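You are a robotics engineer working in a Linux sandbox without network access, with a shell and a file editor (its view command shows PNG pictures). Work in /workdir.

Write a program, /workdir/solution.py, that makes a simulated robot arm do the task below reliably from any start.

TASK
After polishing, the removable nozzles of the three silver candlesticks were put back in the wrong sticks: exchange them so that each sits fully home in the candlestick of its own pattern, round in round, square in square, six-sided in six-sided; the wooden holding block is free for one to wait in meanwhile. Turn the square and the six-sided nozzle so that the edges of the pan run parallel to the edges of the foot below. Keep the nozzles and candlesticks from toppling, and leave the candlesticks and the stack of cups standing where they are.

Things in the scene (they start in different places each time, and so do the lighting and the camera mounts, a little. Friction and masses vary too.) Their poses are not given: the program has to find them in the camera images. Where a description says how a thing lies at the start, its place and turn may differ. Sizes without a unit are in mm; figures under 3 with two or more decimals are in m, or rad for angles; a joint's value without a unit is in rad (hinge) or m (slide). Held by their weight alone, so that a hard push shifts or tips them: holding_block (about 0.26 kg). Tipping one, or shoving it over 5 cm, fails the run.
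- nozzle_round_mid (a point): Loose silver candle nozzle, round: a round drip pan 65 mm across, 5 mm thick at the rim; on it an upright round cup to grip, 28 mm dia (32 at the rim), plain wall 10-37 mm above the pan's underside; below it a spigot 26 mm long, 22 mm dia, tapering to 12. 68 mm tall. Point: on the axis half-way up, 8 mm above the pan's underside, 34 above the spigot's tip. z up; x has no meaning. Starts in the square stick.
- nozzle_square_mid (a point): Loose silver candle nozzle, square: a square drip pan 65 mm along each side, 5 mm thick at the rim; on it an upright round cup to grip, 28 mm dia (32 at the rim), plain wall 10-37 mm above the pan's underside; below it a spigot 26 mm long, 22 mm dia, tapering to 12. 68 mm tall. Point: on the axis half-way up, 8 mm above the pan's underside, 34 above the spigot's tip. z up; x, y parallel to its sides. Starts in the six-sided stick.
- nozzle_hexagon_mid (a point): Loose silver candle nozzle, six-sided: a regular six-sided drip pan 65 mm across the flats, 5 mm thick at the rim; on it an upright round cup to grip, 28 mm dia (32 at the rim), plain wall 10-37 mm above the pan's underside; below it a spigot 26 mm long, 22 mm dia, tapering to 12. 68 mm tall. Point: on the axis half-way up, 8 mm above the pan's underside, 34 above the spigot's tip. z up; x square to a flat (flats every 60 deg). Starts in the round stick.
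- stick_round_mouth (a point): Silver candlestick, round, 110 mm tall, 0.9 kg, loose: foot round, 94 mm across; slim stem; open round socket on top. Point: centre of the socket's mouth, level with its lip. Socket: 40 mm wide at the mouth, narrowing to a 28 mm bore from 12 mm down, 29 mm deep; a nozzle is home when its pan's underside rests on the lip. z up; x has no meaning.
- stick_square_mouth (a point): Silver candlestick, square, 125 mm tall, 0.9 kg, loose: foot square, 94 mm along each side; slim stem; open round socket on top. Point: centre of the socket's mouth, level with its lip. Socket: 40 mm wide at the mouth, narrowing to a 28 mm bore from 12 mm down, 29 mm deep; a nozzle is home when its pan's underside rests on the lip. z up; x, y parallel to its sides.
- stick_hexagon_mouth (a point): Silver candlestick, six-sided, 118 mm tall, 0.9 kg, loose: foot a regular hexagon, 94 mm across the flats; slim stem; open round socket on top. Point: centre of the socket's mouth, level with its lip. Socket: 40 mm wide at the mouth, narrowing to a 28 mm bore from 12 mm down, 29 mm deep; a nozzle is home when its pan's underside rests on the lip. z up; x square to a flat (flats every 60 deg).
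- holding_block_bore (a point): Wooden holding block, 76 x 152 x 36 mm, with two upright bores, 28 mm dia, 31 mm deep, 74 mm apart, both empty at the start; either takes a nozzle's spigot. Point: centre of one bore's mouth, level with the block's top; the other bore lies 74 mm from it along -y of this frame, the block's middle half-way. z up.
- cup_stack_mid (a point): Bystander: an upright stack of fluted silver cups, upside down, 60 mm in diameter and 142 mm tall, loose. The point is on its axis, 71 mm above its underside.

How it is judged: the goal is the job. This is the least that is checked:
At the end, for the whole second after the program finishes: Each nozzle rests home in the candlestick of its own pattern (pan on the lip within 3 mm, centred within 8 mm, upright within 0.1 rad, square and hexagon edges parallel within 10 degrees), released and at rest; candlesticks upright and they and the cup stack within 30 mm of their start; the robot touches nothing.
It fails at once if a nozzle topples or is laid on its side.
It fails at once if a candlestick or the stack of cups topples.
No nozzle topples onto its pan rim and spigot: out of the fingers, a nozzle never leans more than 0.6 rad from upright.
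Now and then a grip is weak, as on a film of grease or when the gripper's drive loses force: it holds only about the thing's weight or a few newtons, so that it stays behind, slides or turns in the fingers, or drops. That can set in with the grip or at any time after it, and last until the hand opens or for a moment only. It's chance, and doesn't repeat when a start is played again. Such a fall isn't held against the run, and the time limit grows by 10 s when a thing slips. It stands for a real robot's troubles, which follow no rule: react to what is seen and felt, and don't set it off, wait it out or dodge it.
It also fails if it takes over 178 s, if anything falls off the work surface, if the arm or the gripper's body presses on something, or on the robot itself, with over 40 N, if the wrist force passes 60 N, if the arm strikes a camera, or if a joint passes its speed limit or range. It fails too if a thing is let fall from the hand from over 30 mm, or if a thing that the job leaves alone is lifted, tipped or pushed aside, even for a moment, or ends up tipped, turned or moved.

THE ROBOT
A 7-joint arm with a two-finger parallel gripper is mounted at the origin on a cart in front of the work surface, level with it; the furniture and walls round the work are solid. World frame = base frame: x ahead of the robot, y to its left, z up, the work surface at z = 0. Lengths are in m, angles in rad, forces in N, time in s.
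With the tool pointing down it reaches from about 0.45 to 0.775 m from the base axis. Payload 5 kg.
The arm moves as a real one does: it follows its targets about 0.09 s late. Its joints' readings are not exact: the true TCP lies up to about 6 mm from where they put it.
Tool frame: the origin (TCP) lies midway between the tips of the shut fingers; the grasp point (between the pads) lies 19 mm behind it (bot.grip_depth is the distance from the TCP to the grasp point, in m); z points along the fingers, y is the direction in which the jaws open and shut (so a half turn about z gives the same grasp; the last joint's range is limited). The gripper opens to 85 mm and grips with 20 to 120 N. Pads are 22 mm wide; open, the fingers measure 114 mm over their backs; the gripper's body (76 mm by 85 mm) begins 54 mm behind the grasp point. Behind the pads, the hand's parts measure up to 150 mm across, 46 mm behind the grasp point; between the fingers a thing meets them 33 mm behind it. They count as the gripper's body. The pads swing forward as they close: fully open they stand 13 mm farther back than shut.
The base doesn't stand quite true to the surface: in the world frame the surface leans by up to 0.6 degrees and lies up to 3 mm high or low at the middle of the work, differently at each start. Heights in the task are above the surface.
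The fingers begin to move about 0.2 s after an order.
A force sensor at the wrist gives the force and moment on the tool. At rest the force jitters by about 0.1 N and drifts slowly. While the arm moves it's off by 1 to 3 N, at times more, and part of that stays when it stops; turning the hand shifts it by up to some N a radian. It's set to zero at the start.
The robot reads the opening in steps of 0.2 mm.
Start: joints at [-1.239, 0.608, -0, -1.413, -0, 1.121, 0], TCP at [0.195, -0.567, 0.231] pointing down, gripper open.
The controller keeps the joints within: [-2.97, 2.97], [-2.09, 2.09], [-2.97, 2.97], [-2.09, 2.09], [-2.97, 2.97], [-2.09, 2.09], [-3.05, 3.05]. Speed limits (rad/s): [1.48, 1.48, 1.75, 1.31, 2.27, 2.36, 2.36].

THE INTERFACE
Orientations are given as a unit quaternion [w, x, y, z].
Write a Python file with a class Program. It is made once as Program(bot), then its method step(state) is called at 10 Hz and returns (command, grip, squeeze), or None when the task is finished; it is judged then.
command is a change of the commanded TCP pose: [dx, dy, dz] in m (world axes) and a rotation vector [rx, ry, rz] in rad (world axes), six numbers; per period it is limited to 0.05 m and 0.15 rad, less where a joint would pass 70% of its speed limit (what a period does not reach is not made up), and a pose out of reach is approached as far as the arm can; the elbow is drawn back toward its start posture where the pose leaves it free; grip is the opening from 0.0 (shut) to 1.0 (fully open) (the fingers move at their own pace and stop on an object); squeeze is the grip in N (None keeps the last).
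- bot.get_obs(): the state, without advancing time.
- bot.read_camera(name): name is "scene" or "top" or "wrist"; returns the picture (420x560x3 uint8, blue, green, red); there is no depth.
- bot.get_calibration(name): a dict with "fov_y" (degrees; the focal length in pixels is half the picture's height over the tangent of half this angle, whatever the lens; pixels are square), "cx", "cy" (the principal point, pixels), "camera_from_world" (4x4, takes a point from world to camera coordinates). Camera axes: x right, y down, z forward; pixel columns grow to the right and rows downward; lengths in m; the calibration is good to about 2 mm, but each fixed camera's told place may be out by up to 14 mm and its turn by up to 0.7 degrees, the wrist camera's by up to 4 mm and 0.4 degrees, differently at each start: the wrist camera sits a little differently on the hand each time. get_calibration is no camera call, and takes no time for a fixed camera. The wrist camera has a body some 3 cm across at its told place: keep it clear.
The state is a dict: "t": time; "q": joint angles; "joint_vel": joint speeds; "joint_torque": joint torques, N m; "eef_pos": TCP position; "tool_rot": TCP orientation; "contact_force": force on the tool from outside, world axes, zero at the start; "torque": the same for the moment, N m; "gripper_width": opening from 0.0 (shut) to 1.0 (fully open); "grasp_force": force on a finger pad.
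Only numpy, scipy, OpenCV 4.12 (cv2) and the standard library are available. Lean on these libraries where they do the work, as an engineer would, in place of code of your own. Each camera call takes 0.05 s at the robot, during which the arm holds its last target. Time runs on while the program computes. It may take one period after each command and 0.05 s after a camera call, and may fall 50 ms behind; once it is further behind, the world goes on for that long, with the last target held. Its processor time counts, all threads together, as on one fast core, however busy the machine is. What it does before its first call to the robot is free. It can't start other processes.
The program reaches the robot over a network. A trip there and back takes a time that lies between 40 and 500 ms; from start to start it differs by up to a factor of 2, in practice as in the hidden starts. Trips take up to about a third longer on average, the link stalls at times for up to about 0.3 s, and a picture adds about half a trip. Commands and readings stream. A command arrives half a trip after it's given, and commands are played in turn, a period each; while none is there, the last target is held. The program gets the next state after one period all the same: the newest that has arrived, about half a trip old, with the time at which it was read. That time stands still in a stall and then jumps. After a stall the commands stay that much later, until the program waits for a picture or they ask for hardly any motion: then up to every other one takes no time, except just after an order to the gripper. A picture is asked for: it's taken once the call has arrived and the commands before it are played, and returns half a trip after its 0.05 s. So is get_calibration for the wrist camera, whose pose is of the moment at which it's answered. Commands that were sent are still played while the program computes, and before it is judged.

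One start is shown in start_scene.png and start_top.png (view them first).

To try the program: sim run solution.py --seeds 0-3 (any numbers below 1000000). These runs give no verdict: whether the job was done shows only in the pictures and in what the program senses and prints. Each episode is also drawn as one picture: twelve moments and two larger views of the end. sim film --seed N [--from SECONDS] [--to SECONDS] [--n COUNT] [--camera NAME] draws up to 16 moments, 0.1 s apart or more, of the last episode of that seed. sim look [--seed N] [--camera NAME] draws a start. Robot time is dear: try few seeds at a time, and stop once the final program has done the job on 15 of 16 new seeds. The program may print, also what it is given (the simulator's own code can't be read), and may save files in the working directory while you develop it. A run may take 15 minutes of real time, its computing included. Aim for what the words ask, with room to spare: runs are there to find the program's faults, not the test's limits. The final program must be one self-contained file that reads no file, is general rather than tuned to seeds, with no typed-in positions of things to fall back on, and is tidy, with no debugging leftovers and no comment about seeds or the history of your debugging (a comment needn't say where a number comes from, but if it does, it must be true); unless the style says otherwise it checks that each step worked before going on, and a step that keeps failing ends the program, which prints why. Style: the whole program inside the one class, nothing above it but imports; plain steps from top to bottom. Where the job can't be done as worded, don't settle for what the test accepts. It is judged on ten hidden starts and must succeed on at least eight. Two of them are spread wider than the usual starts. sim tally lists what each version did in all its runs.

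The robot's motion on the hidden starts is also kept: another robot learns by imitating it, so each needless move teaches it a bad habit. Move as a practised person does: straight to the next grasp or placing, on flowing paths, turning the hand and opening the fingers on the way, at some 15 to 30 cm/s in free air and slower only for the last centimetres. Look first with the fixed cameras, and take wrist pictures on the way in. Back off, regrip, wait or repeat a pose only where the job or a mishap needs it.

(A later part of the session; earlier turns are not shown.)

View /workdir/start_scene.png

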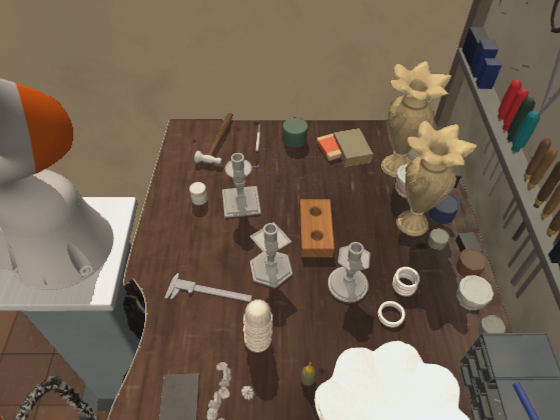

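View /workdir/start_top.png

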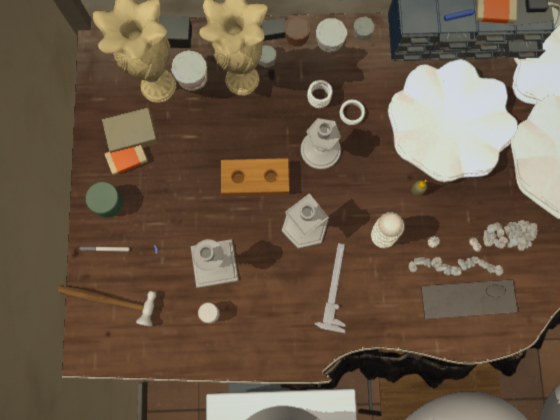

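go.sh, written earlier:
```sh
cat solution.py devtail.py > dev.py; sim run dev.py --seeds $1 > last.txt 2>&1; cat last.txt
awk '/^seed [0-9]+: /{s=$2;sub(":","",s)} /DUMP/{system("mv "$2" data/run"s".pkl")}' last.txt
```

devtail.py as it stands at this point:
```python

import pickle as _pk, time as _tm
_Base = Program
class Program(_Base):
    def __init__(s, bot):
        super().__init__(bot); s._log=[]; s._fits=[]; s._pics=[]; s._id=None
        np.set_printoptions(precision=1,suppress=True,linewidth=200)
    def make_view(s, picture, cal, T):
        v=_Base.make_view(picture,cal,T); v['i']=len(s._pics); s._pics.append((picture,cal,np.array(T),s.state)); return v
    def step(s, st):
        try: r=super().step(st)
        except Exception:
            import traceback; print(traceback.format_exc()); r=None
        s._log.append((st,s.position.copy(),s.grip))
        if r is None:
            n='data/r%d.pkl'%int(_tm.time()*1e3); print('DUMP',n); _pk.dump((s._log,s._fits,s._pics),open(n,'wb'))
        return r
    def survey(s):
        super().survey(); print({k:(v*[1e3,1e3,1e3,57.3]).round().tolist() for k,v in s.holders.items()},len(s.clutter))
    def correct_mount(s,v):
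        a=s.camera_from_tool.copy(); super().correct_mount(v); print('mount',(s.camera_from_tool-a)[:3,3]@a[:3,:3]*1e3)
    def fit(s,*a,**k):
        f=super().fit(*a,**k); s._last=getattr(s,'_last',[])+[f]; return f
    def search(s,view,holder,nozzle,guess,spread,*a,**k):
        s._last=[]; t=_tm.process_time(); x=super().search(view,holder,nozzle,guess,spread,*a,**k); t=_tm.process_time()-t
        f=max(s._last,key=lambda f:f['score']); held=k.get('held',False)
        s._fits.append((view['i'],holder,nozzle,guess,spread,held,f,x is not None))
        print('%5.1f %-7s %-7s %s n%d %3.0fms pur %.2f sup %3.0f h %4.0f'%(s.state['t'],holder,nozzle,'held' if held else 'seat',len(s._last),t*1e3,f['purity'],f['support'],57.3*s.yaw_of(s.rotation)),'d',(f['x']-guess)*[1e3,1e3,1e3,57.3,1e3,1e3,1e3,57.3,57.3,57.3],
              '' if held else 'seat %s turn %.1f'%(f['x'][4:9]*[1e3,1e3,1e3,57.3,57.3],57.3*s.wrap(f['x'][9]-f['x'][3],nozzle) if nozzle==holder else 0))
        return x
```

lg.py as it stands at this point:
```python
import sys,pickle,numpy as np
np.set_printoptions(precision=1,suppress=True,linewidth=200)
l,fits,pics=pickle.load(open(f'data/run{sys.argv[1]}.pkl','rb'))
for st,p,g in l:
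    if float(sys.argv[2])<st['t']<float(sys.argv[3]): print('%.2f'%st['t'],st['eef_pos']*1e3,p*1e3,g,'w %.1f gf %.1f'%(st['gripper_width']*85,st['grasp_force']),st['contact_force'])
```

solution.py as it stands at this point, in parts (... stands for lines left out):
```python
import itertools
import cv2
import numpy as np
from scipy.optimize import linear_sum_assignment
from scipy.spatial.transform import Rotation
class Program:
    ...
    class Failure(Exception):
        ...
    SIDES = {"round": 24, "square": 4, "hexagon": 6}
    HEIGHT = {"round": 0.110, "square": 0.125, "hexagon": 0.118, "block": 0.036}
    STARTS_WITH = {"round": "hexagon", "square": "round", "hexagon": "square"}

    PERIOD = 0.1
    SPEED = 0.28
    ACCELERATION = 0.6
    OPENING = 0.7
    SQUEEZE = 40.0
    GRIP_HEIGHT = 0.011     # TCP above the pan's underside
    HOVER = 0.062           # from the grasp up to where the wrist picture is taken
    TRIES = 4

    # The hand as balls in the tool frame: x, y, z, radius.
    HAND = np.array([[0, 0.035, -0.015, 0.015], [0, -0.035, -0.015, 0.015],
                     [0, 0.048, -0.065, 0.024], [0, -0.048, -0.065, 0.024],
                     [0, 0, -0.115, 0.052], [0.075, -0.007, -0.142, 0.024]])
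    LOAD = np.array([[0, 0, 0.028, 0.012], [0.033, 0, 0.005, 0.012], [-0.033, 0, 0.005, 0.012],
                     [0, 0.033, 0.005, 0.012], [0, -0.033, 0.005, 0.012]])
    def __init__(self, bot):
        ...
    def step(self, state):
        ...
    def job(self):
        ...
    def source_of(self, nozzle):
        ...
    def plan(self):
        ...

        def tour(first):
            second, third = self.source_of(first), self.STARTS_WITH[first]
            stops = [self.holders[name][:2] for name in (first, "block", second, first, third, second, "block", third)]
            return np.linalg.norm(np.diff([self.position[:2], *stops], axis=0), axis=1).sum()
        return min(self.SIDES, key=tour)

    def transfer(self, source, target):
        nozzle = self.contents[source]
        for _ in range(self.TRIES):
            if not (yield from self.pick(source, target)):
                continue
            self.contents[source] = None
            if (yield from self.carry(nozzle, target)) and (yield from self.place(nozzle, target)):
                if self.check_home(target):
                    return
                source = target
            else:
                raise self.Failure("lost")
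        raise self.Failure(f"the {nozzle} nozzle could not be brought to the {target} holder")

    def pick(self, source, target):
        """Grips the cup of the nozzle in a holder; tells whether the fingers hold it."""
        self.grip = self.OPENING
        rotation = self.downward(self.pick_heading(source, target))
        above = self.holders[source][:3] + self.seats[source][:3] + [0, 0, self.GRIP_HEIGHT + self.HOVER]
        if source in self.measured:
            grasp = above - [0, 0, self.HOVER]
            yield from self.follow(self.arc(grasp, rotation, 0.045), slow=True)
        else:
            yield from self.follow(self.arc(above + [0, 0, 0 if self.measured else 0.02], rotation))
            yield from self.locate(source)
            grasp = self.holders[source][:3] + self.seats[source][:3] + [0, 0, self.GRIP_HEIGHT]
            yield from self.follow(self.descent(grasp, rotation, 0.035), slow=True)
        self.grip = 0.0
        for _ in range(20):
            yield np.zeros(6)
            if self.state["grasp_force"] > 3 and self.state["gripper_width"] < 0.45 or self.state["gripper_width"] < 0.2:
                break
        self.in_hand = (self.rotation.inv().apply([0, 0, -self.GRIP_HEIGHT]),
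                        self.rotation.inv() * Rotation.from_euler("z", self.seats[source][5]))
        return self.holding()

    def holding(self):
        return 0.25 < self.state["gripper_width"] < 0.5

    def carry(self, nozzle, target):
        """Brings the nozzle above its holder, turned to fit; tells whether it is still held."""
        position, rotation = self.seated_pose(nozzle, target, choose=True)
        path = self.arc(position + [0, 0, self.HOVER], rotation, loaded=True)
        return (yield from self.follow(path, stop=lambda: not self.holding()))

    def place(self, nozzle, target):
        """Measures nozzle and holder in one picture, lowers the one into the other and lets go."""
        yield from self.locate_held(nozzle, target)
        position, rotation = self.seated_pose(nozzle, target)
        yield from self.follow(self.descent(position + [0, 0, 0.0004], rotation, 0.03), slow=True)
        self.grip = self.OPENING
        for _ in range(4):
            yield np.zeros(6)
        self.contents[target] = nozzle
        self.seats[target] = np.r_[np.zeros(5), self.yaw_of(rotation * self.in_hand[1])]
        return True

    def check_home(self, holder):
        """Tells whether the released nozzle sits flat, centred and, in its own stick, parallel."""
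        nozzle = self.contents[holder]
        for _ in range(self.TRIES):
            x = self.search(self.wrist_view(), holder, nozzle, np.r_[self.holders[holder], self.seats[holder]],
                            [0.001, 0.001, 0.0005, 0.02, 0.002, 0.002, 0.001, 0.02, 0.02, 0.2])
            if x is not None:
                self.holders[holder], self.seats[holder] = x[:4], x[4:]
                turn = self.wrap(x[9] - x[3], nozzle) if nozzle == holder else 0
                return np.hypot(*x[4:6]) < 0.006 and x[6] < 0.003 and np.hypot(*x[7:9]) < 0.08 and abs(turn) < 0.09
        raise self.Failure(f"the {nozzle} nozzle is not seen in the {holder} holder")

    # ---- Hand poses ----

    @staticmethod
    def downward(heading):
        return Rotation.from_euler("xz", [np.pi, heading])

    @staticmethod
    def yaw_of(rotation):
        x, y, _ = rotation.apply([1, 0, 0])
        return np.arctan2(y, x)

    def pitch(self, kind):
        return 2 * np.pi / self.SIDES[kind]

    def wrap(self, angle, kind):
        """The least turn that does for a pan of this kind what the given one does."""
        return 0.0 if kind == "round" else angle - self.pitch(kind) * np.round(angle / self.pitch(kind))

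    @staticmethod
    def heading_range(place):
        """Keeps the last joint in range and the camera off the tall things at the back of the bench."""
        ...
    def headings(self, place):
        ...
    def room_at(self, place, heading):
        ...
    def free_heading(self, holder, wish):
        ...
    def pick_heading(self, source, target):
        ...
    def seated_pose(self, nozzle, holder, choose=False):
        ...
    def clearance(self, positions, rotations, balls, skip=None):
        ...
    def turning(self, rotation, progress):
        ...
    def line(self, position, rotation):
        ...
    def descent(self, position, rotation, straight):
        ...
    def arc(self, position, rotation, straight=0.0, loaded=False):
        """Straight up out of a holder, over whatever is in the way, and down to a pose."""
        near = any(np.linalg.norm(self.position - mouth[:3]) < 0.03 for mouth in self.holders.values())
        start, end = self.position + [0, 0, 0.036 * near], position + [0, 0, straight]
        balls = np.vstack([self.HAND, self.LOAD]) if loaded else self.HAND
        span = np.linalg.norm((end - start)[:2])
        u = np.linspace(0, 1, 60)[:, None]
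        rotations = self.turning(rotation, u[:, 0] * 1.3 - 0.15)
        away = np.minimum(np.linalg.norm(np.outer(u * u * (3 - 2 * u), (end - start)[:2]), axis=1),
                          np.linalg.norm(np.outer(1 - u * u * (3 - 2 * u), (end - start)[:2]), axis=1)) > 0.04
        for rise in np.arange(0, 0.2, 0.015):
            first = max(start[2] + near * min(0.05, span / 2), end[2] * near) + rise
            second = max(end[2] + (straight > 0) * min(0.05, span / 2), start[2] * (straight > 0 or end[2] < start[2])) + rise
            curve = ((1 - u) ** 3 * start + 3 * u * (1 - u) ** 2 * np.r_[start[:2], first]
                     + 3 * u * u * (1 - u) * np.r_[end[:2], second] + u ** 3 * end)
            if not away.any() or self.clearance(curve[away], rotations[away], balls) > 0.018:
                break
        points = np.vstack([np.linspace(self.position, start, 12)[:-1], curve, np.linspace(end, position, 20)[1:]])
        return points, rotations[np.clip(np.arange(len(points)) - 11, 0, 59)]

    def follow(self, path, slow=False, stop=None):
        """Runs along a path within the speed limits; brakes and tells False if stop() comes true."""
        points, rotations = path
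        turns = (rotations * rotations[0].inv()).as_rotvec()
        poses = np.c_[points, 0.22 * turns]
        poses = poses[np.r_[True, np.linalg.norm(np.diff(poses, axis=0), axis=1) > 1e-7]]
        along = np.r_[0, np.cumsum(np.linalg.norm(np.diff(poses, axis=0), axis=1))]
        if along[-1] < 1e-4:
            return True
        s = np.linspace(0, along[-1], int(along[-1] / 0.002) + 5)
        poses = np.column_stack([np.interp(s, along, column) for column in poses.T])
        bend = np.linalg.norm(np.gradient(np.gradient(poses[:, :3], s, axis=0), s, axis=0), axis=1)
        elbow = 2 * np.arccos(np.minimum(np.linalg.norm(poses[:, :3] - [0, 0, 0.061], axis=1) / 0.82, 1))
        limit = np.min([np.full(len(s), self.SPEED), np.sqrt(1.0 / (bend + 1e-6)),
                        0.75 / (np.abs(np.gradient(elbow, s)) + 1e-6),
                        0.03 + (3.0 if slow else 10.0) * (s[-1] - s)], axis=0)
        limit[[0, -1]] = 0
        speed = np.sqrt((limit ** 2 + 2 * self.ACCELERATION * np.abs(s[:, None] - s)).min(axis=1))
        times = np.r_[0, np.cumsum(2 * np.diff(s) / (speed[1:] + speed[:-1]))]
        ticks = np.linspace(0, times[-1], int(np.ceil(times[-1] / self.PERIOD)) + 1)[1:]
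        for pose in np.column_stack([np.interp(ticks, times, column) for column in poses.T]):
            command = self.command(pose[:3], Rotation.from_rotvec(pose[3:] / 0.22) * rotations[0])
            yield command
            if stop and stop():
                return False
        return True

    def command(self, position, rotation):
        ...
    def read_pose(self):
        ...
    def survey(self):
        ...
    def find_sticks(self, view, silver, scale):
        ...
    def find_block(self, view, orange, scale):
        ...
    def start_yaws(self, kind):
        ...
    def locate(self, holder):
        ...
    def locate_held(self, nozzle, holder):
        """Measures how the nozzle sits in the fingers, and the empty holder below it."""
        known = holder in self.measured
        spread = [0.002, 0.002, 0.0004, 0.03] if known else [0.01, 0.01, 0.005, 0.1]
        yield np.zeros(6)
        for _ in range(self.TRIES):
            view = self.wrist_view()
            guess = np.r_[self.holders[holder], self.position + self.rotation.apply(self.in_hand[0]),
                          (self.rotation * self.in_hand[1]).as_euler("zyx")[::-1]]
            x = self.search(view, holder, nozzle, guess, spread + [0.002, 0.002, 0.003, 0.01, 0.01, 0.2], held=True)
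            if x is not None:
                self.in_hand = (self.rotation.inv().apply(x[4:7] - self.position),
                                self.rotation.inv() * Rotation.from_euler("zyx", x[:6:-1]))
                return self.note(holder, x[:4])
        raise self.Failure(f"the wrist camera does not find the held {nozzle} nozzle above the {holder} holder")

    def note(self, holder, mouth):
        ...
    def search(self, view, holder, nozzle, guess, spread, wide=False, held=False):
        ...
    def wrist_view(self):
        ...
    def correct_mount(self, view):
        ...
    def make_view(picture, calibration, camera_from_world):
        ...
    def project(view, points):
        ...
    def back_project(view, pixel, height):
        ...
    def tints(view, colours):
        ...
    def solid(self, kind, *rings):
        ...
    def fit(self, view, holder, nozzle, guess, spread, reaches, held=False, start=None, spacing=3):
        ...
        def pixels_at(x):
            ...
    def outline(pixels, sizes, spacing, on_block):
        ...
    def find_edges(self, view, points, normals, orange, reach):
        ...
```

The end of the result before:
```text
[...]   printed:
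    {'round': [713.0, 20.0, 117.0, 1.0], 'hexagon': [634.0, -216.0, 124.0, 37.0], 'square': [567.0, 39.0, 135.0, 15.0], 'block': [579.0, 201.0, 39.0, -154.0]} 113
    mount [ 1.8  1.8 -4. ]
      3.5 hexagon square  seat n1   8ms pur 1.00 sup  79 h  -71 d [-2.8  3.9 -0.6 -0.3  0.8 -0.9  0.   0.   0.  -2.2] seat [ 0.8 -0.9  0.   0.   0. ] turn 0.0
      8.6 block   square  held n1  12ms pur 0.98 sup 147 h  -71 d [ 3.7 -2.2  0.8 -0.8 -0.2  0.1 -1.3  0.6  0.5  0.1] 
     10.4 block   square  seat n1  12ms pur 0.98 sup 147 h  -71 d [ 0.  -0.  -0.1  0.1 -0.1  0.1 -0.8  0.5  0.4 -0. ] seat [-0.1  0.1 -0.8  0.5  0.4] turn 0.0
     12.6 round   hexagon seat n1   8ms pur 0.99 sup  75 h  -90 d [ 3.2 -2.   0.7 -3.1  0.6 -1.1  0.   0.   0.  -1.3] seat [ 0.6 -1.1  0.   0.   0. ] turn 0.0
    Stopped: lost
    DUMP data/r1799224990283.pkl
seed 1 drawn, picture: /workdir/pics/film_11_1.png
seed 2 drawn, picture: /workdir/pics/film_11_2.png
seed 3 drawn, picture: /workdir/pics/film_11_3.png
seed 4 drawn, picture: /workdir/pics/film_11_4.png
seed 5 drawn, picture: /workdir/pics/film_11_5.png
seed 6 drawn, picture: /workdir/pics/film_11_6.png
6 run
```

```bash
cd /workdir; python3 lg.py 3 4.7 9; echo; python3 lg.py 6 13.8 17; sim film --seed 3 --from 5.4 --to 8.4 --n 12 --camera scene; sim film --seed 6 --from 14.6 --to 17.5 --n 12 --camera wrist; sim film --seed 2 --from 13 --to 15.7 --n 16 --camera wrist
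```

```text
4.76 [ 686.8 -192.9  135.8] [ 686.8 -192.9  131.6] 0.0 w 59.6 gf 0.0 [-0.3  0.3 -0.9]
4.86 [ 686.8 -192.9  132.8] [ 686.8 -192.9  131.6] 0.0 w 59.6 gf 0.0 [-0.1  0.2 -0.4]
4.96 [ 686.8 -192.9  131.7] [ 686.8 -192.9  131.6] 0.0 w 59.6 gf 0.0 [-0.3 -0.3 -0.6]
5.07 [ 686.8 -192.9  131.6] [ 686.8 -192.9  131.6] 0.0 w 57.1 gf 0.0 [ 0.  -0.3 -0.4]
5.16 [ 686.9 -192.9  131.6] [ 686.8 -192.9  131.6] 0.0 w 43.9 gf 0.0 [-0.2 -0.4 -0.6]
5.26 [ 686.9 -192.9  131.6] [ 686.8 -192.9  134.7] 0.0 w 29.2 gf 26.6 [ 1.7 -0.1  7.2]
5.37 [ 687.  -192.9  131.8] [ 686.8 -192.9  143.6] 0.0 w 28.0 gf 39.1 [0.2 0.6 2.8]
5.46 [ 687.  -192.9  131.8] [ 686.8 -192.9  158.5] 0.0 w 28.0 gf 39.1 [ 0.7 -0.2  1.5]
5.56 [ 686.8 -192.9  132.9] [ 686.3 -191.9  177. ] 0.0 w 29.0 gf 13.3 [ 0.3 -0.1 -1.9]
5.67 [ 686.7 -192.9  139.1] [ 681.8 -184.7  193.8] 0.0 w 29.6 gf 10.1 [ 0.2 -0.2 -1.3]
5.76 [ 686.7 -192.9  149.7] [ 673.1 -170.5  207.6] 0.0 w 29.6 gf 9.3 [ 0.2 -0.  -1.4]
5.87 [ 686.5 -192.4  167.5] [ 660.6 -150.   218. ] 0.0 w 25.5 gf 0.0 [ 0.8  0.1 -0.6]
5.96 [ 684.3 -188.8  183.6] [ 660.6 -150.   218. ] 0.0 w 10.8 gf 0.0 [ 0.8 -0.9 -0.1]

13.90 [713.6  20.6 126.7] [713.7  20.6 126.6] 0.0 w 59.6 gf 0.0 [-0.1 -0.3  0.2]
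14.00 [713.7  20.6 126.6] [713.7  20.6 126.6] 0.0 w 59.0 gf 0.0 [-0.1 -0.2 -0.3]
14.10 [713.7  20.6 126.6] [713.7  20.6 126.6] 0.0 w 45.1 gf 0.0 [-0.3 -0.4  0.1]
14.20 [713.7  20.6 126.6] [713.7  20.6 129.6] 0.0 w 30.2 gf 4.4 [ 2.5 -0.1  1.3]
14.30 [713.7  20.6 126.8] [713.7  20.6 138.1] 0.0 w 27.7 gf 39.0 [-0.9 -0.3  3.6]
14.40 [713.7  20.6 126.8] [713.7  20.6 152.4] 0.0 w 27.7 gf 38.7 [-0.7 -0.3  0.9]
14.50 [713.7  20.6 126.6] [713.4  20.  166.8] 0.0 w 29.4 gf 11.1 [-0.1 -0.4 -0.7]
14.60 [713.6  20.6 127.6] [710.6  11.9 177.4] 0.0 w 29.6 gf 9.7 [-0.5  0.1 -1.3]
14.70 [713.5  20.6 132.5] [704.8  -4.3 185.5] 0.0 w 29.6 gf 9.4 [ 0.5 -0.6 -1.3]
14.80 [713.5  20.6 142.8] [697.  -26.3 191.2] 0.0 w 29.6 gf 8.8 [-0.3  0.  -1.6]
14.90 [713.6  20.4 156.9] [688.4 -50.5 194.8] 0.0 w 29.6 gf 5.5 [-0.9  0.3 -0.5]
15.00 [712.5  17.2 169.9] [688.4 -50.5 194.8] 0.0 w 14.1 gf 0.0 [-0.3  0.4  0.7]
picture: /workdir/pics/part_0_3.png
picture: /workdir/pics/part_1_6.png
picture: /workdir/pics/part_2_2.png
```

View /workdir/pics/part_0_3.png

View /workdir/pics/part_1_6.png

View /workdir/pics/part_2_2.png

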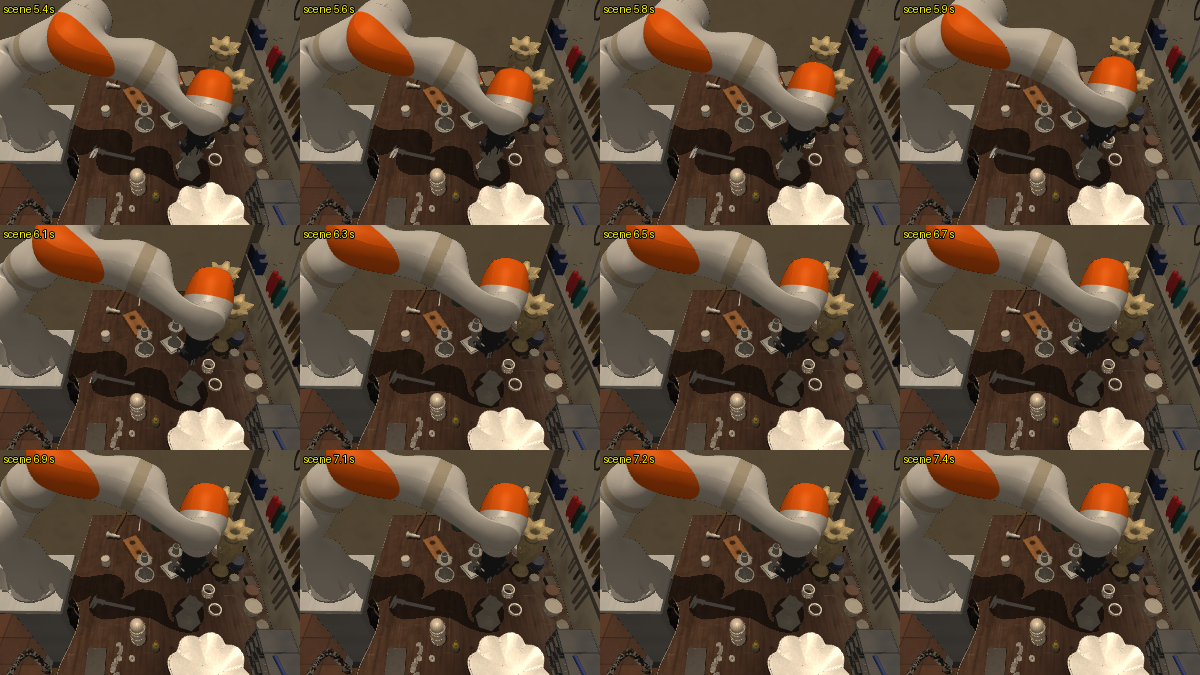

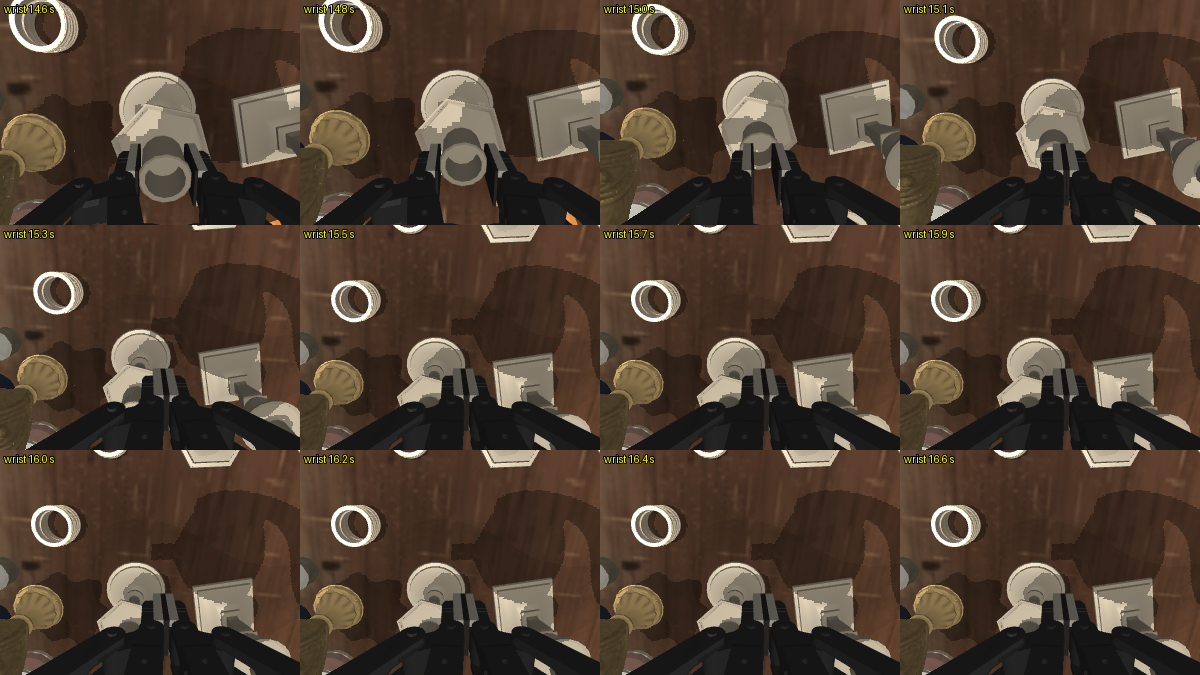

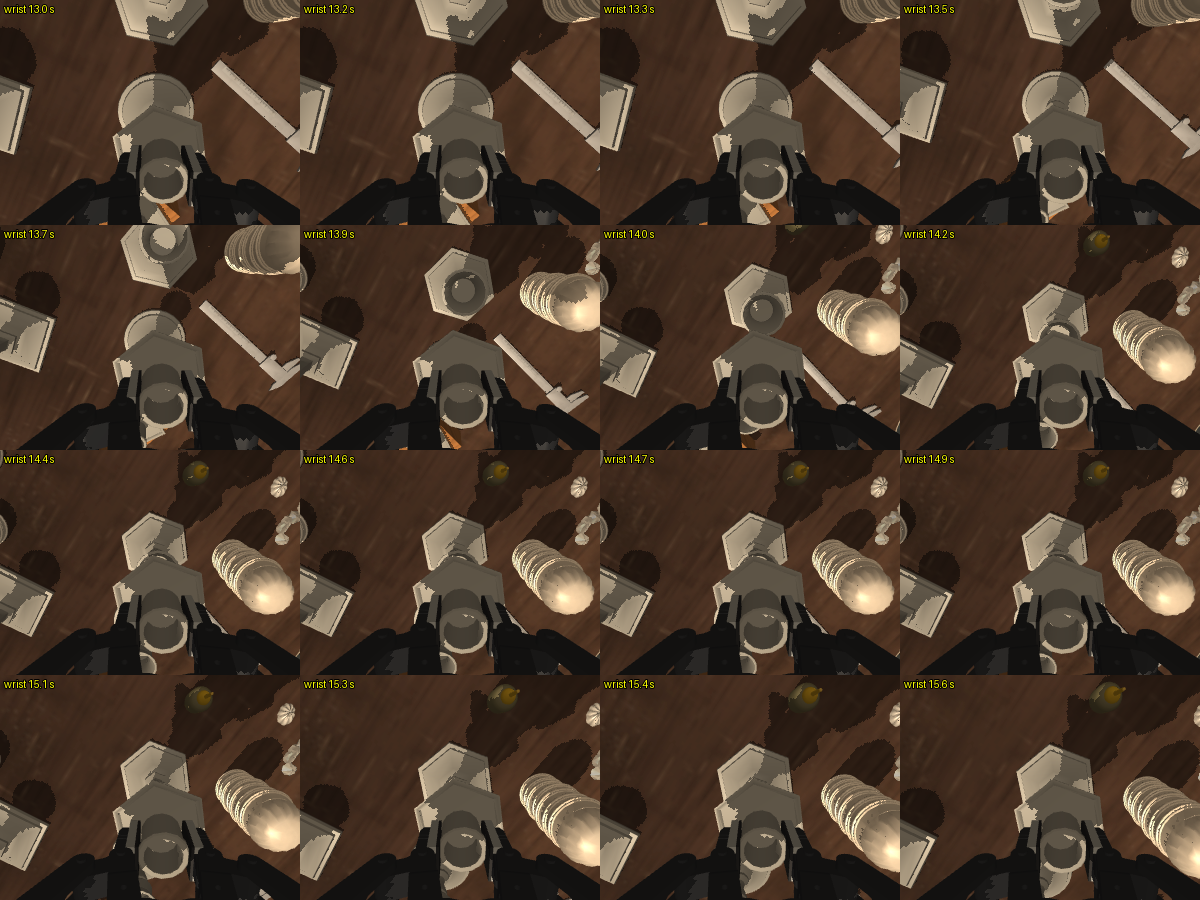

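```bash
cd /workdir; sim film --seed 2 --from 14.9 --to 15.62 --n 8 --camera wrist; sim film --seed 2 --from 14.5 --to 15.62 --n 2 --camera wrist;  sim film --seed 2 --from 15.0 --to 15.62 --n 4 --camera scene; python3 -c "
import cv2,glob
for f in sorted(glob.glob('pics/part_*_2.png')): print(f,cv2.imread(f).shape)"
```

View /workdir/pics/film_11_2.png

```text
picture: /workdir/pics/part_3_2.png
picture: /workdir/pics/part_4_2.png
picture: /workdir/pics/part_5_2.png
pics/part_2_2.png (900, 1200, 3)
pics/part_3_2.png (900, 1200, 3)
pics/part_4_2.png (450, 1200, 3)
pics/part_5_2.png (900, 1200, 3)
```

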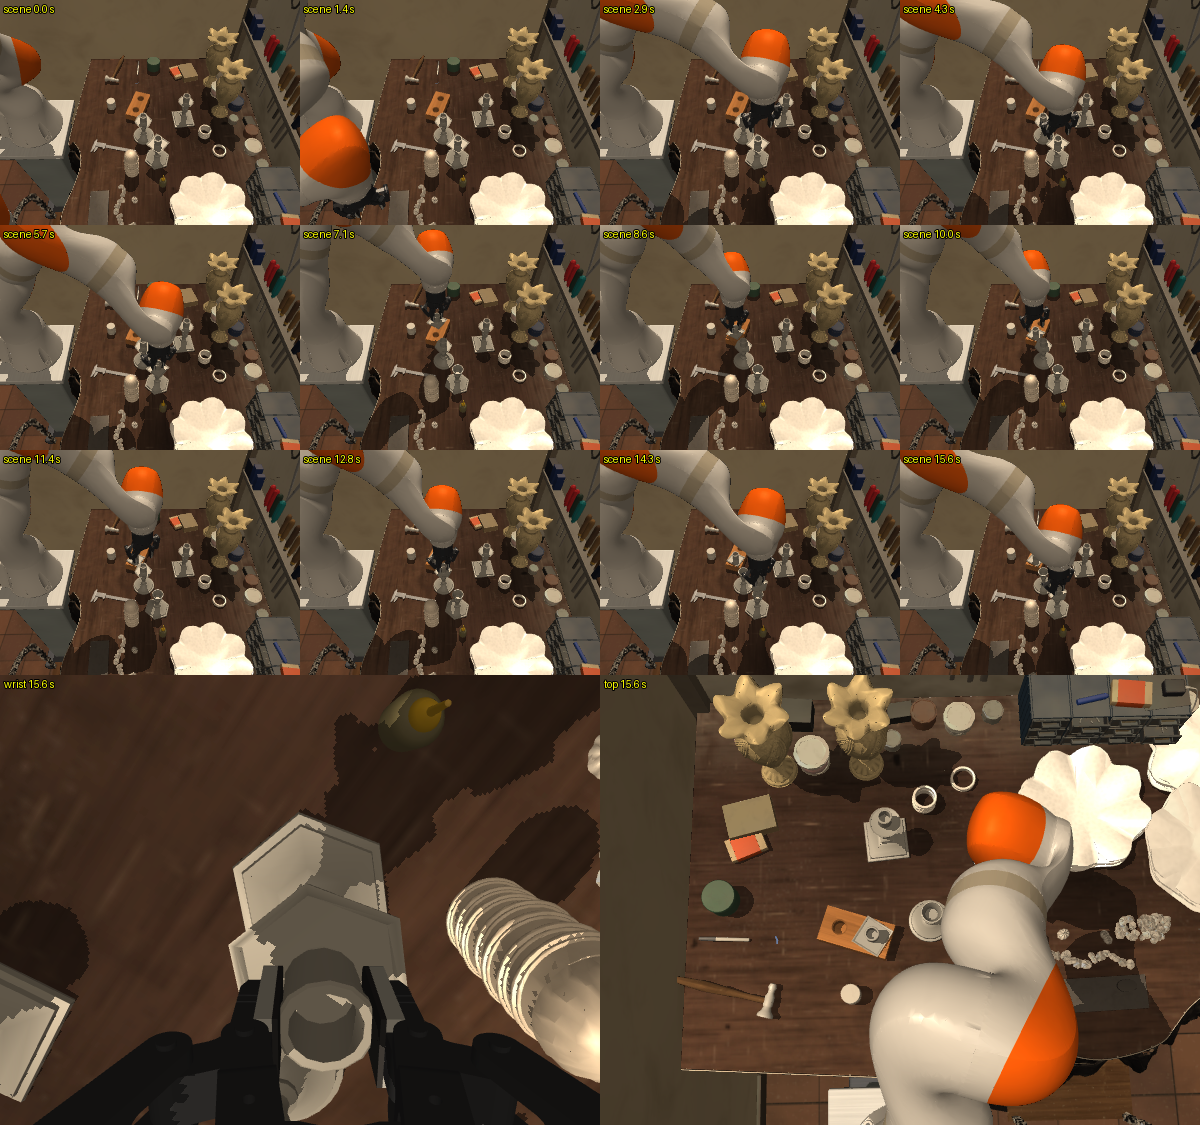

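View /workdir/pics/part_4_2.png

View /workdir/pics/part_3_2.png

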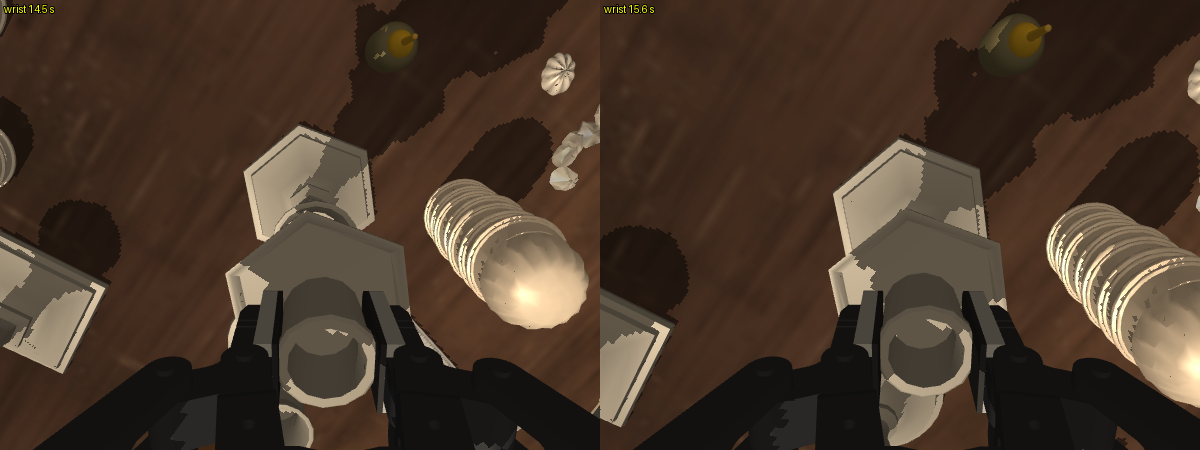

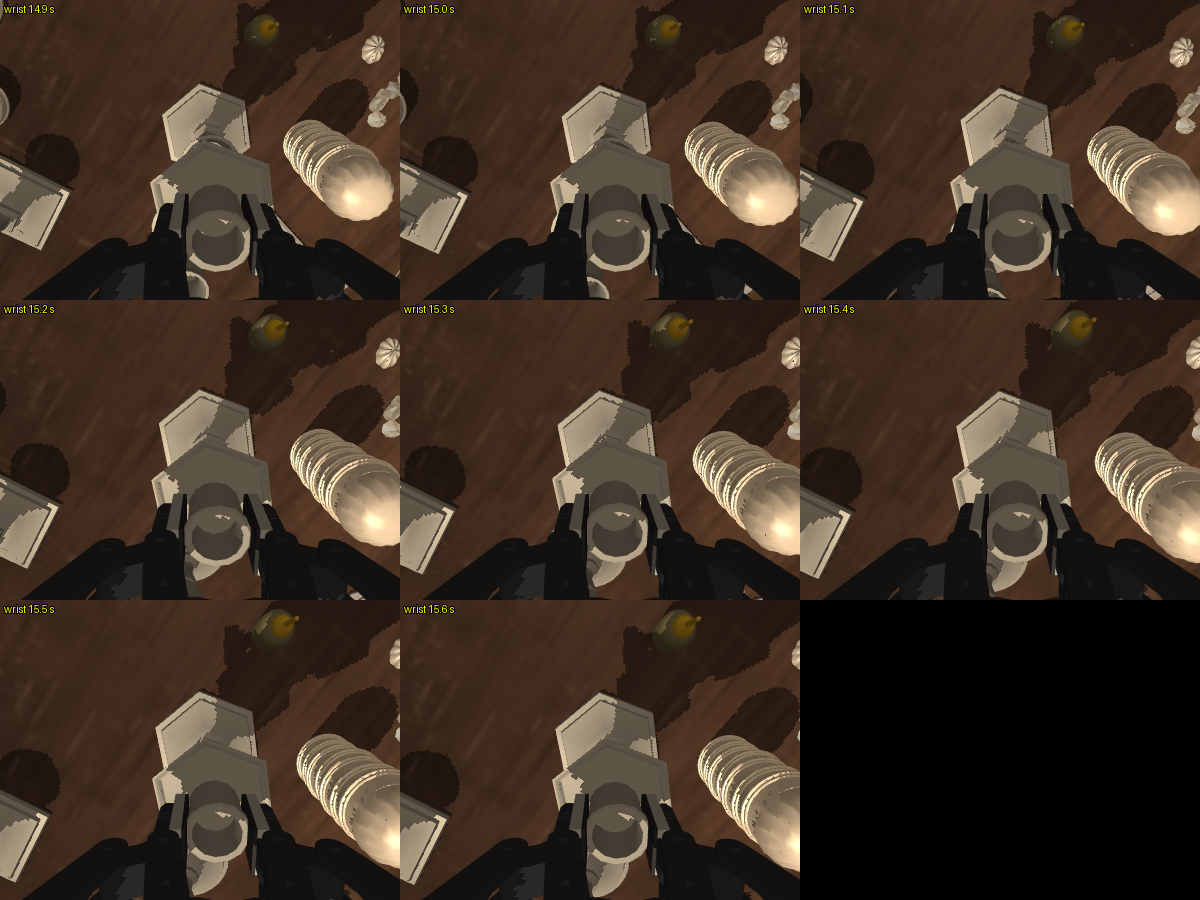

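```bash
cd /workdir; python3 - <<'E'
s=open('solution.py').read()
s=s.replace("SQUEEZE = 40.0","SQUEEZE = 20.0")
a=s.index("    def transfer(");b=s.index("    def check_home(")
s=s[:a]+'''    def transfer(self, source, target):
        """Moves a nozzle, taking it up again wherever a slip has left it."""
        nozzle, sure = self.contents[source], source in self.measured
        for _ in range(self.TRIES):
            gripped = yield from self.pick(source, target, sure)
            sure = False
            if not gripped:
                continue
            self.contents[source] = None
            if (yield from self.carry(nozzle, target)) and (yield from self.place(nozzle, target)):
                if self.check_home(target):
                    return
                source, sure = target, True
                continue
            print(f"The {nozzle} nozzle slipped.")
            near = [name for name in (source, target) if np.linalg.norm(self.holders[name][:2] - self.last_held[:2]) < 0.02]
            if not near:
                for _ in range(8):
                    yield np.zeros(6)
                self.wrist_view()
                raise self.Failure("dropped")
            source = near[0]
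            self.contents[source] = nozzle
        raise self.Failure(f"the {nozzle} nozzle could not be brought to the {target} holder")

    def pick(self, source, target, sure):
        """Grips the cup of the nozzle in a holder; tells whether the fingers hold it."""
        self.grip = self.OPENING
        rotation = self.downward(self.pick_heading(source, target))
        if sure:
            path = self.arc(self.grasp_point(source), rotation, 0.045)
        else:
            yield from self.follow(self.arc(self.grasp_point(source) + [0, 0, self.HOVER + 0.02 * (not self.measured)], rotation))
            yield from self.locate(source)
            path = self.descent(self.grasp_point(source), rotation, 0.035)
        yield from self.follow(path, slow=True, final_grip=0.0)
        self.grip = 0.0
        for _ in range(20):
            yield np.zeros(6)
            if self.state["grasp_force"] > 3 and self.holding() or self.state["gripper_width"] < 0.2:
                break
        self.in_hand = (self.rotation.inv().apply([0, 0, -self.GRIP_HEIGHT]),
                        self.rotation.inv() * Rotation.from_euler("z", self.seats[source][5]))
        return self.holding()

    def grasp_point(self, holder):
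        return self.holders[holder][:3] + self.seats[holder][:3] + [0, 0, self.GRIP_HEIGHT]

    def holding(self):
        held = 0.3 < self.state["gripper_width"] < 0.45
        if held:
            self.last_held = self.state["eef_pos"]
        return held

    def weak(self):
        return not self.holding() or self.state["grasp_force"] < 0.6 * self.SQUEEZE

    def carry(self, nozzle, target):
        """Brings the nozzle above its holder, turned to fit; tells whether it is still held."""
        position, rotation = self.seated_pose(nozzle, target, choose=True)
        path = self.arc(position + [0, 0, self.HOVER], rotation, loaded=True)
        return (yield from self.follow(path, stop=lambda: not self.holding()))

    def place(self, nozzle, target):
        """Measures nozzle and holder in one picture, lowers the one into the other and lets go."""
        for _ in range(self.TRIES):
            if not (yield from self.locate_held(nozzle, target)):
                return False
            position, rotation = self.seated_pose(nozzle, target)
            self.seats[target] = np.r_[np.zeros(5), self.yaw_of(rotation * self.in_hand[1])]
            was_weak, rest = self.weak(), self.state["contact_force"]
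            if (yield from self.follow(self.descent(position + [0, 0, 0.0004], rotation, 0.03), slow=True, stop=lambda: (
                    not self.holding() or self.weak() and not was_weak or np.linalg.norm(self.state["contact_force"] - rest) > 8))):
                break
            print("descent stopped")
        else:
            raise self.Failure(f"the {nozzle} nozzle does not go into the {target} holder")
        #PRESS
        self.grip = self.OPENING
        for _ in range(4):
            yield np.zeros(6)
        self.contents[target] = nozzle
        return True

'''+s[b:]
s=s.replace("def follow(self, path, slow=False, stop=None):","def follow(self, path, slow=False, stop=None, final_grip=None):")
s=s.replace('''        for pose in np.column_stack([np.interp(ticks, times, column) for column in poses.T]):
            command = self.command(pose[:3], Rotation.from_rotvec(pose[3:] / 0.22) * rotations[0])
            yield command
''','''        for i, pose in enumerate(np.column_stack([np.interp(ticks, times, column) for column in poses.T])):
            if final_grip is not None and i >= len(ticks) - 2:
                self.grip = final_grip
            yield self.command(pose[:3], Rotation.from_rotvec(pose[3:] / 0.22) * rotations[0])
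''')
s=s.replace("0.036 * near]","(0.045 if loaded else 0.036) * near]")
s=s.replace('''            view = self.wrist_view()
            guess''','''            view = self.wrist_view()
            if not self.holding():
                return False
            guess''')
s=s.replace('''spread + [0.002, 0.002, 0.003, 0.01, 0.01, 0.2], held=True)
''','''spread + [0.002, 0.002, 0.003, 0.01, 0.01, 0.2], held=True)
            for slide in (0.01, 0.02):
                if x is None:
                    x = self.search(view, holder, nozzle, guess - slide * np.eye(10)[6], spread + [0.005, 0.005, 0.01, 0.1, 0.1, 0.3], held=True)
''')
s=s.replace('''x[:6:-1]))
                return self.note(holder, x[:4])''','''x[:6:-1]))
                self.note(holder, x[:4])
                return True''')
open('solution.py','w').write(s)

d=open('devtail.py').read()
d=d.replace("s._id=None","s._fn='data/r%d.pkl'%int(_tm.time()*1e6); s._f=open(s._fn,'wb'); print('DUMP',s._fn)")
d=d.replace("s._pics.append((picture,cal,np.array(T),s.state))","s._pics.append(0); s._w('p',(picture,cal,np.array(T),s.state))")
d=d.replace("s._log.append((st,s.position.copy(),s.grip))","s._w('l',(st,s.position.copy(),s.grip))")
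d=d.replace("s._fits.append((view['i'],holder,nozzle,guess,spread,held,f,x is not None))","s._w('f',(view['i'],holder,nozzle,guess,spread,held,f,x is not None))")
a=d.index("        if r is None:");b=d.index("        return r")
d=d[:a]+d[b:]+"    def _w(s,k,v): _pk.dump((k,v),s._f); s._f.flush()\n"
open('devtail.py','w').write(d)
for f in('lg.py','show.py'):
    t=open(f).read().replace("pickle.load(open(f'data/run{sys.argv[1]}.pkl','rb'))","load(sys.argv[1])");open(f,'w').write("from ld import load\n"+t)
open('ld.py','w').write('''import pickle
def load(s):
    f=open(f'data/run{s}.pkl','rb');d=dict(l=[],f=[],p=[])
    while True:
        try:k,v=pickle.load(f)
        except EOFError:return d['l'],d['f'],d['p']
        d[k].append(v)
''')
open('slips.py','w').write('''from ld import load
import sys,numpy as np
for s in sys.argv[1:]:
    l,_,_=load(s);t0=None;prev=False
    for st,p,g in l:
        gf=st['grasp_force'];w=st['gripper_width']*85
        if g>0:t0=None;prev=False;continue
        if t0 is None and gf>15:t0=st['t'];p0=st['eef_pos'];continue
        weak=t0 is not None and gf<16
        if weak and not prev:print('\\nseed',s,'t %.1f, %.1f after grip, moved'%(st['t'],st['t']-t0),((st['eef_pos']-p0)*1e3).round(),end=' ')
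        if weak:print('%.0f/%.0f'%(gf,w),end=' ')
        prev=weak
print()
''')
E
sed 's/#PRESS/for _ in range(14):\n            yield self.command(self.position-[0,0,0.0005*(_<11)],self.rotation); print(np.round(self.state["contact_force"][2],1),end=" ")/' solution.py > press.py; cat devtail.py >> press.py; sim run press.py --seeds 7 | cut -c1-220
```

```text
seed 7: ran (41.98 s, 0.07 s of it while the program computed)
  peaks (forces smoothed over 0.04 s; joint_speed as a share of its limit): {'wrist_N': 38.8, 'joint_speed': 0.57}
  printed:
    DUMP data/r1799225220643578.pkl
    {'round': [612.0, -8.0, 109.0, -2.0], 'square': [476.0, -27.0, 129.0, -17.0], 'hexagon': [463.0, 244.0, 114.0, -15.0], 'block': [685.0, -212.0, 21.0, -176.0]} 84
    mount [ 2.  -0.6 -2. ]
      4.0 round   hexagon seat n1   8ms pur 0.99 sup  73 h  -72 d [-6.8 -1.4  6.7  3.4 -0.1 -1.5  0.   0.   0.   0. ] seat [-0.1 -1.5  0.   0.   0. ] turn 0.0
      8.0 block   hexagon held n2  32ms pur 0.99 sup 114 h  -72 d [-6.4  2.  -1.2 -0.6  0.2  0.2 -0.8 -0.2 -0.7 -0.3] 
    -0.8 -1.2 -1.5 2.3 10.1 17.3 24.7 31.5 34.7 25.8 31.3 26.1 35.2 27.9  11.2 block   hexagon seat n1  15ms pur 0.94 sup 151 h  -72 d [ 0.1  0.3 -0.3  0.1  0.9 -0.3  0.1  0.7 -0.  -0.1] seat [ 0.9 -0.3  0.1  0.7 -0. ] t
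     13.6 square  round   seat n1   8ms pur 0.99 sup  70 h  -72 d [ 0.6  1.  -2.6 -0.4 -0.2 -1.4  0.   0.   0.   1.5] seat [-0.2 -1.4  0.   0.   0. ] turn 0.0
     17.1 round   round   held n1  11ms pur 0.95 sup  85 h  -72 d [ 0.1  0.1 -0.2  0.2  0.3 -0.2 -0.7  0.6  0.  -4.2] 
    -1.1 -1.3 -1.0 -0.9 -0.8 -0.9 2.6 10.2 18.2 25.8 33.6 26.4 31.7 40.0  20.3 round   round   seat n1  12ms pur 0.94 sup  94 h  -72 d [ 0.2 -0.1 -0.4  0.3  0.6  0.3 -0.4  0.7 -0.  -0.5] seat [ 0.6  0.3 -0.4  0.7 -0. ] t
     22.7 hexagon square  seat n1   8ms pur 0.99 sup  70 h  -72 d [ 2.3 -0.7  0.4 -0.8 -0.1 -1.5  0.   0.   0.  -0.5] seat [-0.1 -1.5  0.   0.   0. ] turn 0.0
     26.7 square  square  held n1   8ms pur 0.94 sup  93 h -106 d [ 0.8  0.4 -0.2  0.   0.3 -0.1 -1.   0.7 -0.3 -0.3] 
    descent stopped
     28.0 square  square  held n1   8ms pur 0.97 sup  92 h -105 d [ 0.4 -0.1 -0.4  0.   0.   0.1 -4.1  0.5 -0.1 -0. ] 
    -0.5 -0.6 -0.1 7.8 18.7 29.1 39.8 32.3 36.4 29.2 40.2 32.9 25.1 29.3  30.5 square  square  seat n1   8ms pur 0.96 sup  97 h -105 d [-0.1 -0.1 -0.2 -0.1  0.6  0.7  0.6  0.8 -0.1  0.3] seat [ 0.6  0.7  0.6  0.8 -0.1] t
     36.5 hexagon hexagon held n1   8ms pur 0.97 sup  91 h -112 d [ 0.9  0.1 -0.3 -0.   0.1  0.3 -0.4  1.  -0.3  0. ] 
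    -1.8 -1.7 -1.0 -1.2 -0.8 -0.4 7.7 17.1 26.8 35.9 28.9 32.0 26.3 37.3  39.7 hexagon hexagon seat n1   8ms pur 0.95 sup  90 h -112 d [ 0.2 -0.1 -0.5 -0.1  0.2  0.7 -0.3  0.7 -0.3  0. ] seat [ 0.2  0.7 -0.3  0.7 -0.3] t
    Done: each nozzle is home in its own candlestick.
seed 7 drawn, picture: /workdir/pics/film_12_7.png
1 run
```

```bash
cd /workdir; mv data/r1799225220643578.pkl data/run7.pkl; bash go.sh 36-45 | grep -v "^ *[0-9.]* [a-z]* .*pur\|DUMP\|drawn\|printed"; python3 slips.py 7 $(seq 36 45); grep "pur 0.[0-8]\| n[3-9]\| n[0-9][0-9]" last.txt
```

```text
seed 36: ran (32.54 s, 0.12 s of it while the program computed)
  peaks (forces smoothed over 0.04 s; joint_speed as a share of its limit): {'wrist_N': 17.17, 'joint_speed': 0.56}
    {'hexagon': [684.0, 103.0, 126.0, -20.0], 'square': [632.0, -58.0, 131.0, 52.0], 'round': [529.0, 192.0, 117.0, 3.0], 'block': [438.0, -62.0, 34.0, 169.0]} 56
    mount [2.2 2.  0.6]
    Done: each nozzle is home in its own candlestick.
seed 37: ran (32.38 s, 0.12 s of it while the program computed)
  peaks (forces smoothed over 0.04 s; joint_speed as a share of its limit): {'wrist_N': 42.54, 'joint_speed': 0.55}
    {'hexagon': [709.0, -82.0, 123.0, 47.0], 'square': [494.0, 193.0, 131.0, 29.0], 'round': [431.0, 25.0, 115.0, -1.0], 'block': [587.0, -49.0, 33.0, 164.0]} 101
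    mount [ 0.8 -0.6  0.8]
    Done: each nozzle is home in its own candlestick.
seed 38: ran (34.27 s, 0.13 s of it while the program computed)
  peaks (forces smoothed over 0.04 s; joint_speed as a share of its limit): {'wrist_N': 5.35, 'joint_speed': 0.55}
    {'hexagon': [653.0, -129.0, 116.0, 4.0], 'square': [595.0, 15.0, 123.0, 35.0], 'round': [501.0, 214.0, 109.0, -1.0], 'block': [423.0, -38.0, 34.0, 163.0]} 101
    mount [ 0.   1.2 -2.6]
    Done: each nozzle is home in its own candlestick.
seed 39: stopped at 8.28 s: the force at the wrist passed 60 N (8.28 s, 0.14 s of it while the program computed)
  peaks (forces smoothed over 0.04 s; joint_speed as a share of its limit): {'wrist_N': 74.25, 'joint_speed': 0.53}
    {'square': [581.0, 170.0, 125.0, -36.0], 'hexagon': [565.0, -301.0, 120.0, -17.0], 'round': [528.0, -56.0, 111.0, -1.0], 'block': [378.0, 109.0, 33.0, 171.0]} 127
    mount [ 3.4  2.2 -1. ]
    descent stopped
seed 40: ran (33.77 s, 0.12 s of it while the program computed)
  peaks (forces smoothed over 0.04 s; joint_speed as a share of its limit): {'wrist_N': 4.07, 'joint_speed': 0.56}
    {'round': [675.0, -160.0, 108.0, -1.0], 'square': [570.0, -45.0, 122.0, 72.0], 'hexagon': [492.0, 237.0, 119.0, 39.0], 'block': [594.0, 93.0, 7.0, 165.0]} 104
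    mount [ 1.2 -2.2  2. ]
    Done: each nozzle is home in its own candlestick.
seed 41: ran (33.43 s, 0.13 s of it while the program computed)
  peaks (forces smoothed over 0.04 s; joint_speed as a share of its limit): {'wrist_N': 4.57, 'joint_speed': 0.56}
    {'round': [640.0, 151.0, 114.0, 0.0], 'square': [490.0, 178.0, 129.0, -23.0], 'hexagon': [444.0, 1.0, 125.0, 39.0], 'block': [638.0, -159.0, 18.0, -135.0]} 40
    mount [ 4.2  0.4 -3.8]
    Done: each nozzle is home in its own candlestick.
seed 42: ran (31.78 s, 0.06 s of it while the program computed)
  peaks (forces smoothed over 0.04 s; joint_speed as a share of its limit): {'wrist_N': 4.24, 'joint_speed': 0.57}
    {'hexagon': [630.0, -228.0, 123.0, -13.0], 'square': [518.0, 143.0, 134.0, 24.0], 'round': [460.0, -16.0, 119.0, -1.0], 'block': [702.0, 12.0, 36.0, 168.0]} 144
    mount [ 1.6 -1.2 -1.4]
    Done: each nozzle is home in its own candlestick.
seed 43: ran (34.59 s, 0.12 s of it while the program computed)
  peaks (forces smoothed over 0.04 s; joint_speed as a share of its limit): {'wrist_N': 5.88, 'joint_speed': 0.57}
    {'hexagon': [674.0, -197.0, 126.0, 20.0], 'square': [525.0, 203.0, 131.0, 10.0], 'round': [423.0, -30.0, 117.0, 2.0], 'block': [665.0, 98.0, 29.0, 171.0]} 148
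    mount [ 4.6  0.4 -1.6]
    Done: each nozzle is home in its own candlestick.
seed 44: ran (36.37 s, 0.07 s of it while the program computed)
  peaks (forces smoothed over 0.04 s; joint_speed as a share of its limit): {'wrist_N': 9.69, 'joint_speed': 0.57}
    {'square': [698.0, -211.0, 120.0, 67.0], 'round': [587.0, 62.0, 107.0, 0.0], 'hexagon': [438.0, 15.0, 117.0, -1.0], 'block': [388.0, 136.0, 27.0, 136.0]} 150
    mount [ 1.8 -2.2 -3.8]
    The square nozzle slipped.
    Done: each nozzle is home in its own candlestick.
seed 45: ran (33.72 s, 0.1 s of it while the program computed)
  peaks (forces smoothed over 0.04 s; joint_speed as a share of its limit): {'wrist_N': 4.31, 'joint_speed': 0.57}
    {'hexagon': [701.0, -182.0, 124.0, 28.0], 'square': [663.0, -14.0, 129.0, 59.0], 'round': [472.0, 124.0, 118.0, 3.0], 'block': [523.0, -64.0, 36.0, 180.0]} 117
    mount [ 0.   0.2 -0. ]
    descent stopped
    Done: each nozzle is home in its own candlestick.
10 run

seed 7 t 27.4, 3.2 after grip, moved [  11. -268.   41.] 6/30 
seed 42 t 20.1, 0.3 after grip, moved [-0. -0.  2.] 13/29 11/30 11/30 11/30 11/30 11/30 11/30 11/30 11/30 11/30 11/30 11/30 11/30 11/30 11/30 11/30 11/30 11/30 11/30 11/30 11/30 
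seed 44 t 13.4, 0.2 after grip, moved [-0.  0. -0.] 6/30 5/30 5/30 5/30 4/30 
seed 45 t 8.4, 2.9 after grip, moved [-179.  119.  -29.] 9/30 
seed 45 t 15.6, 2.0 after grip, moved [ 181. -243.   74.] 12/29
```

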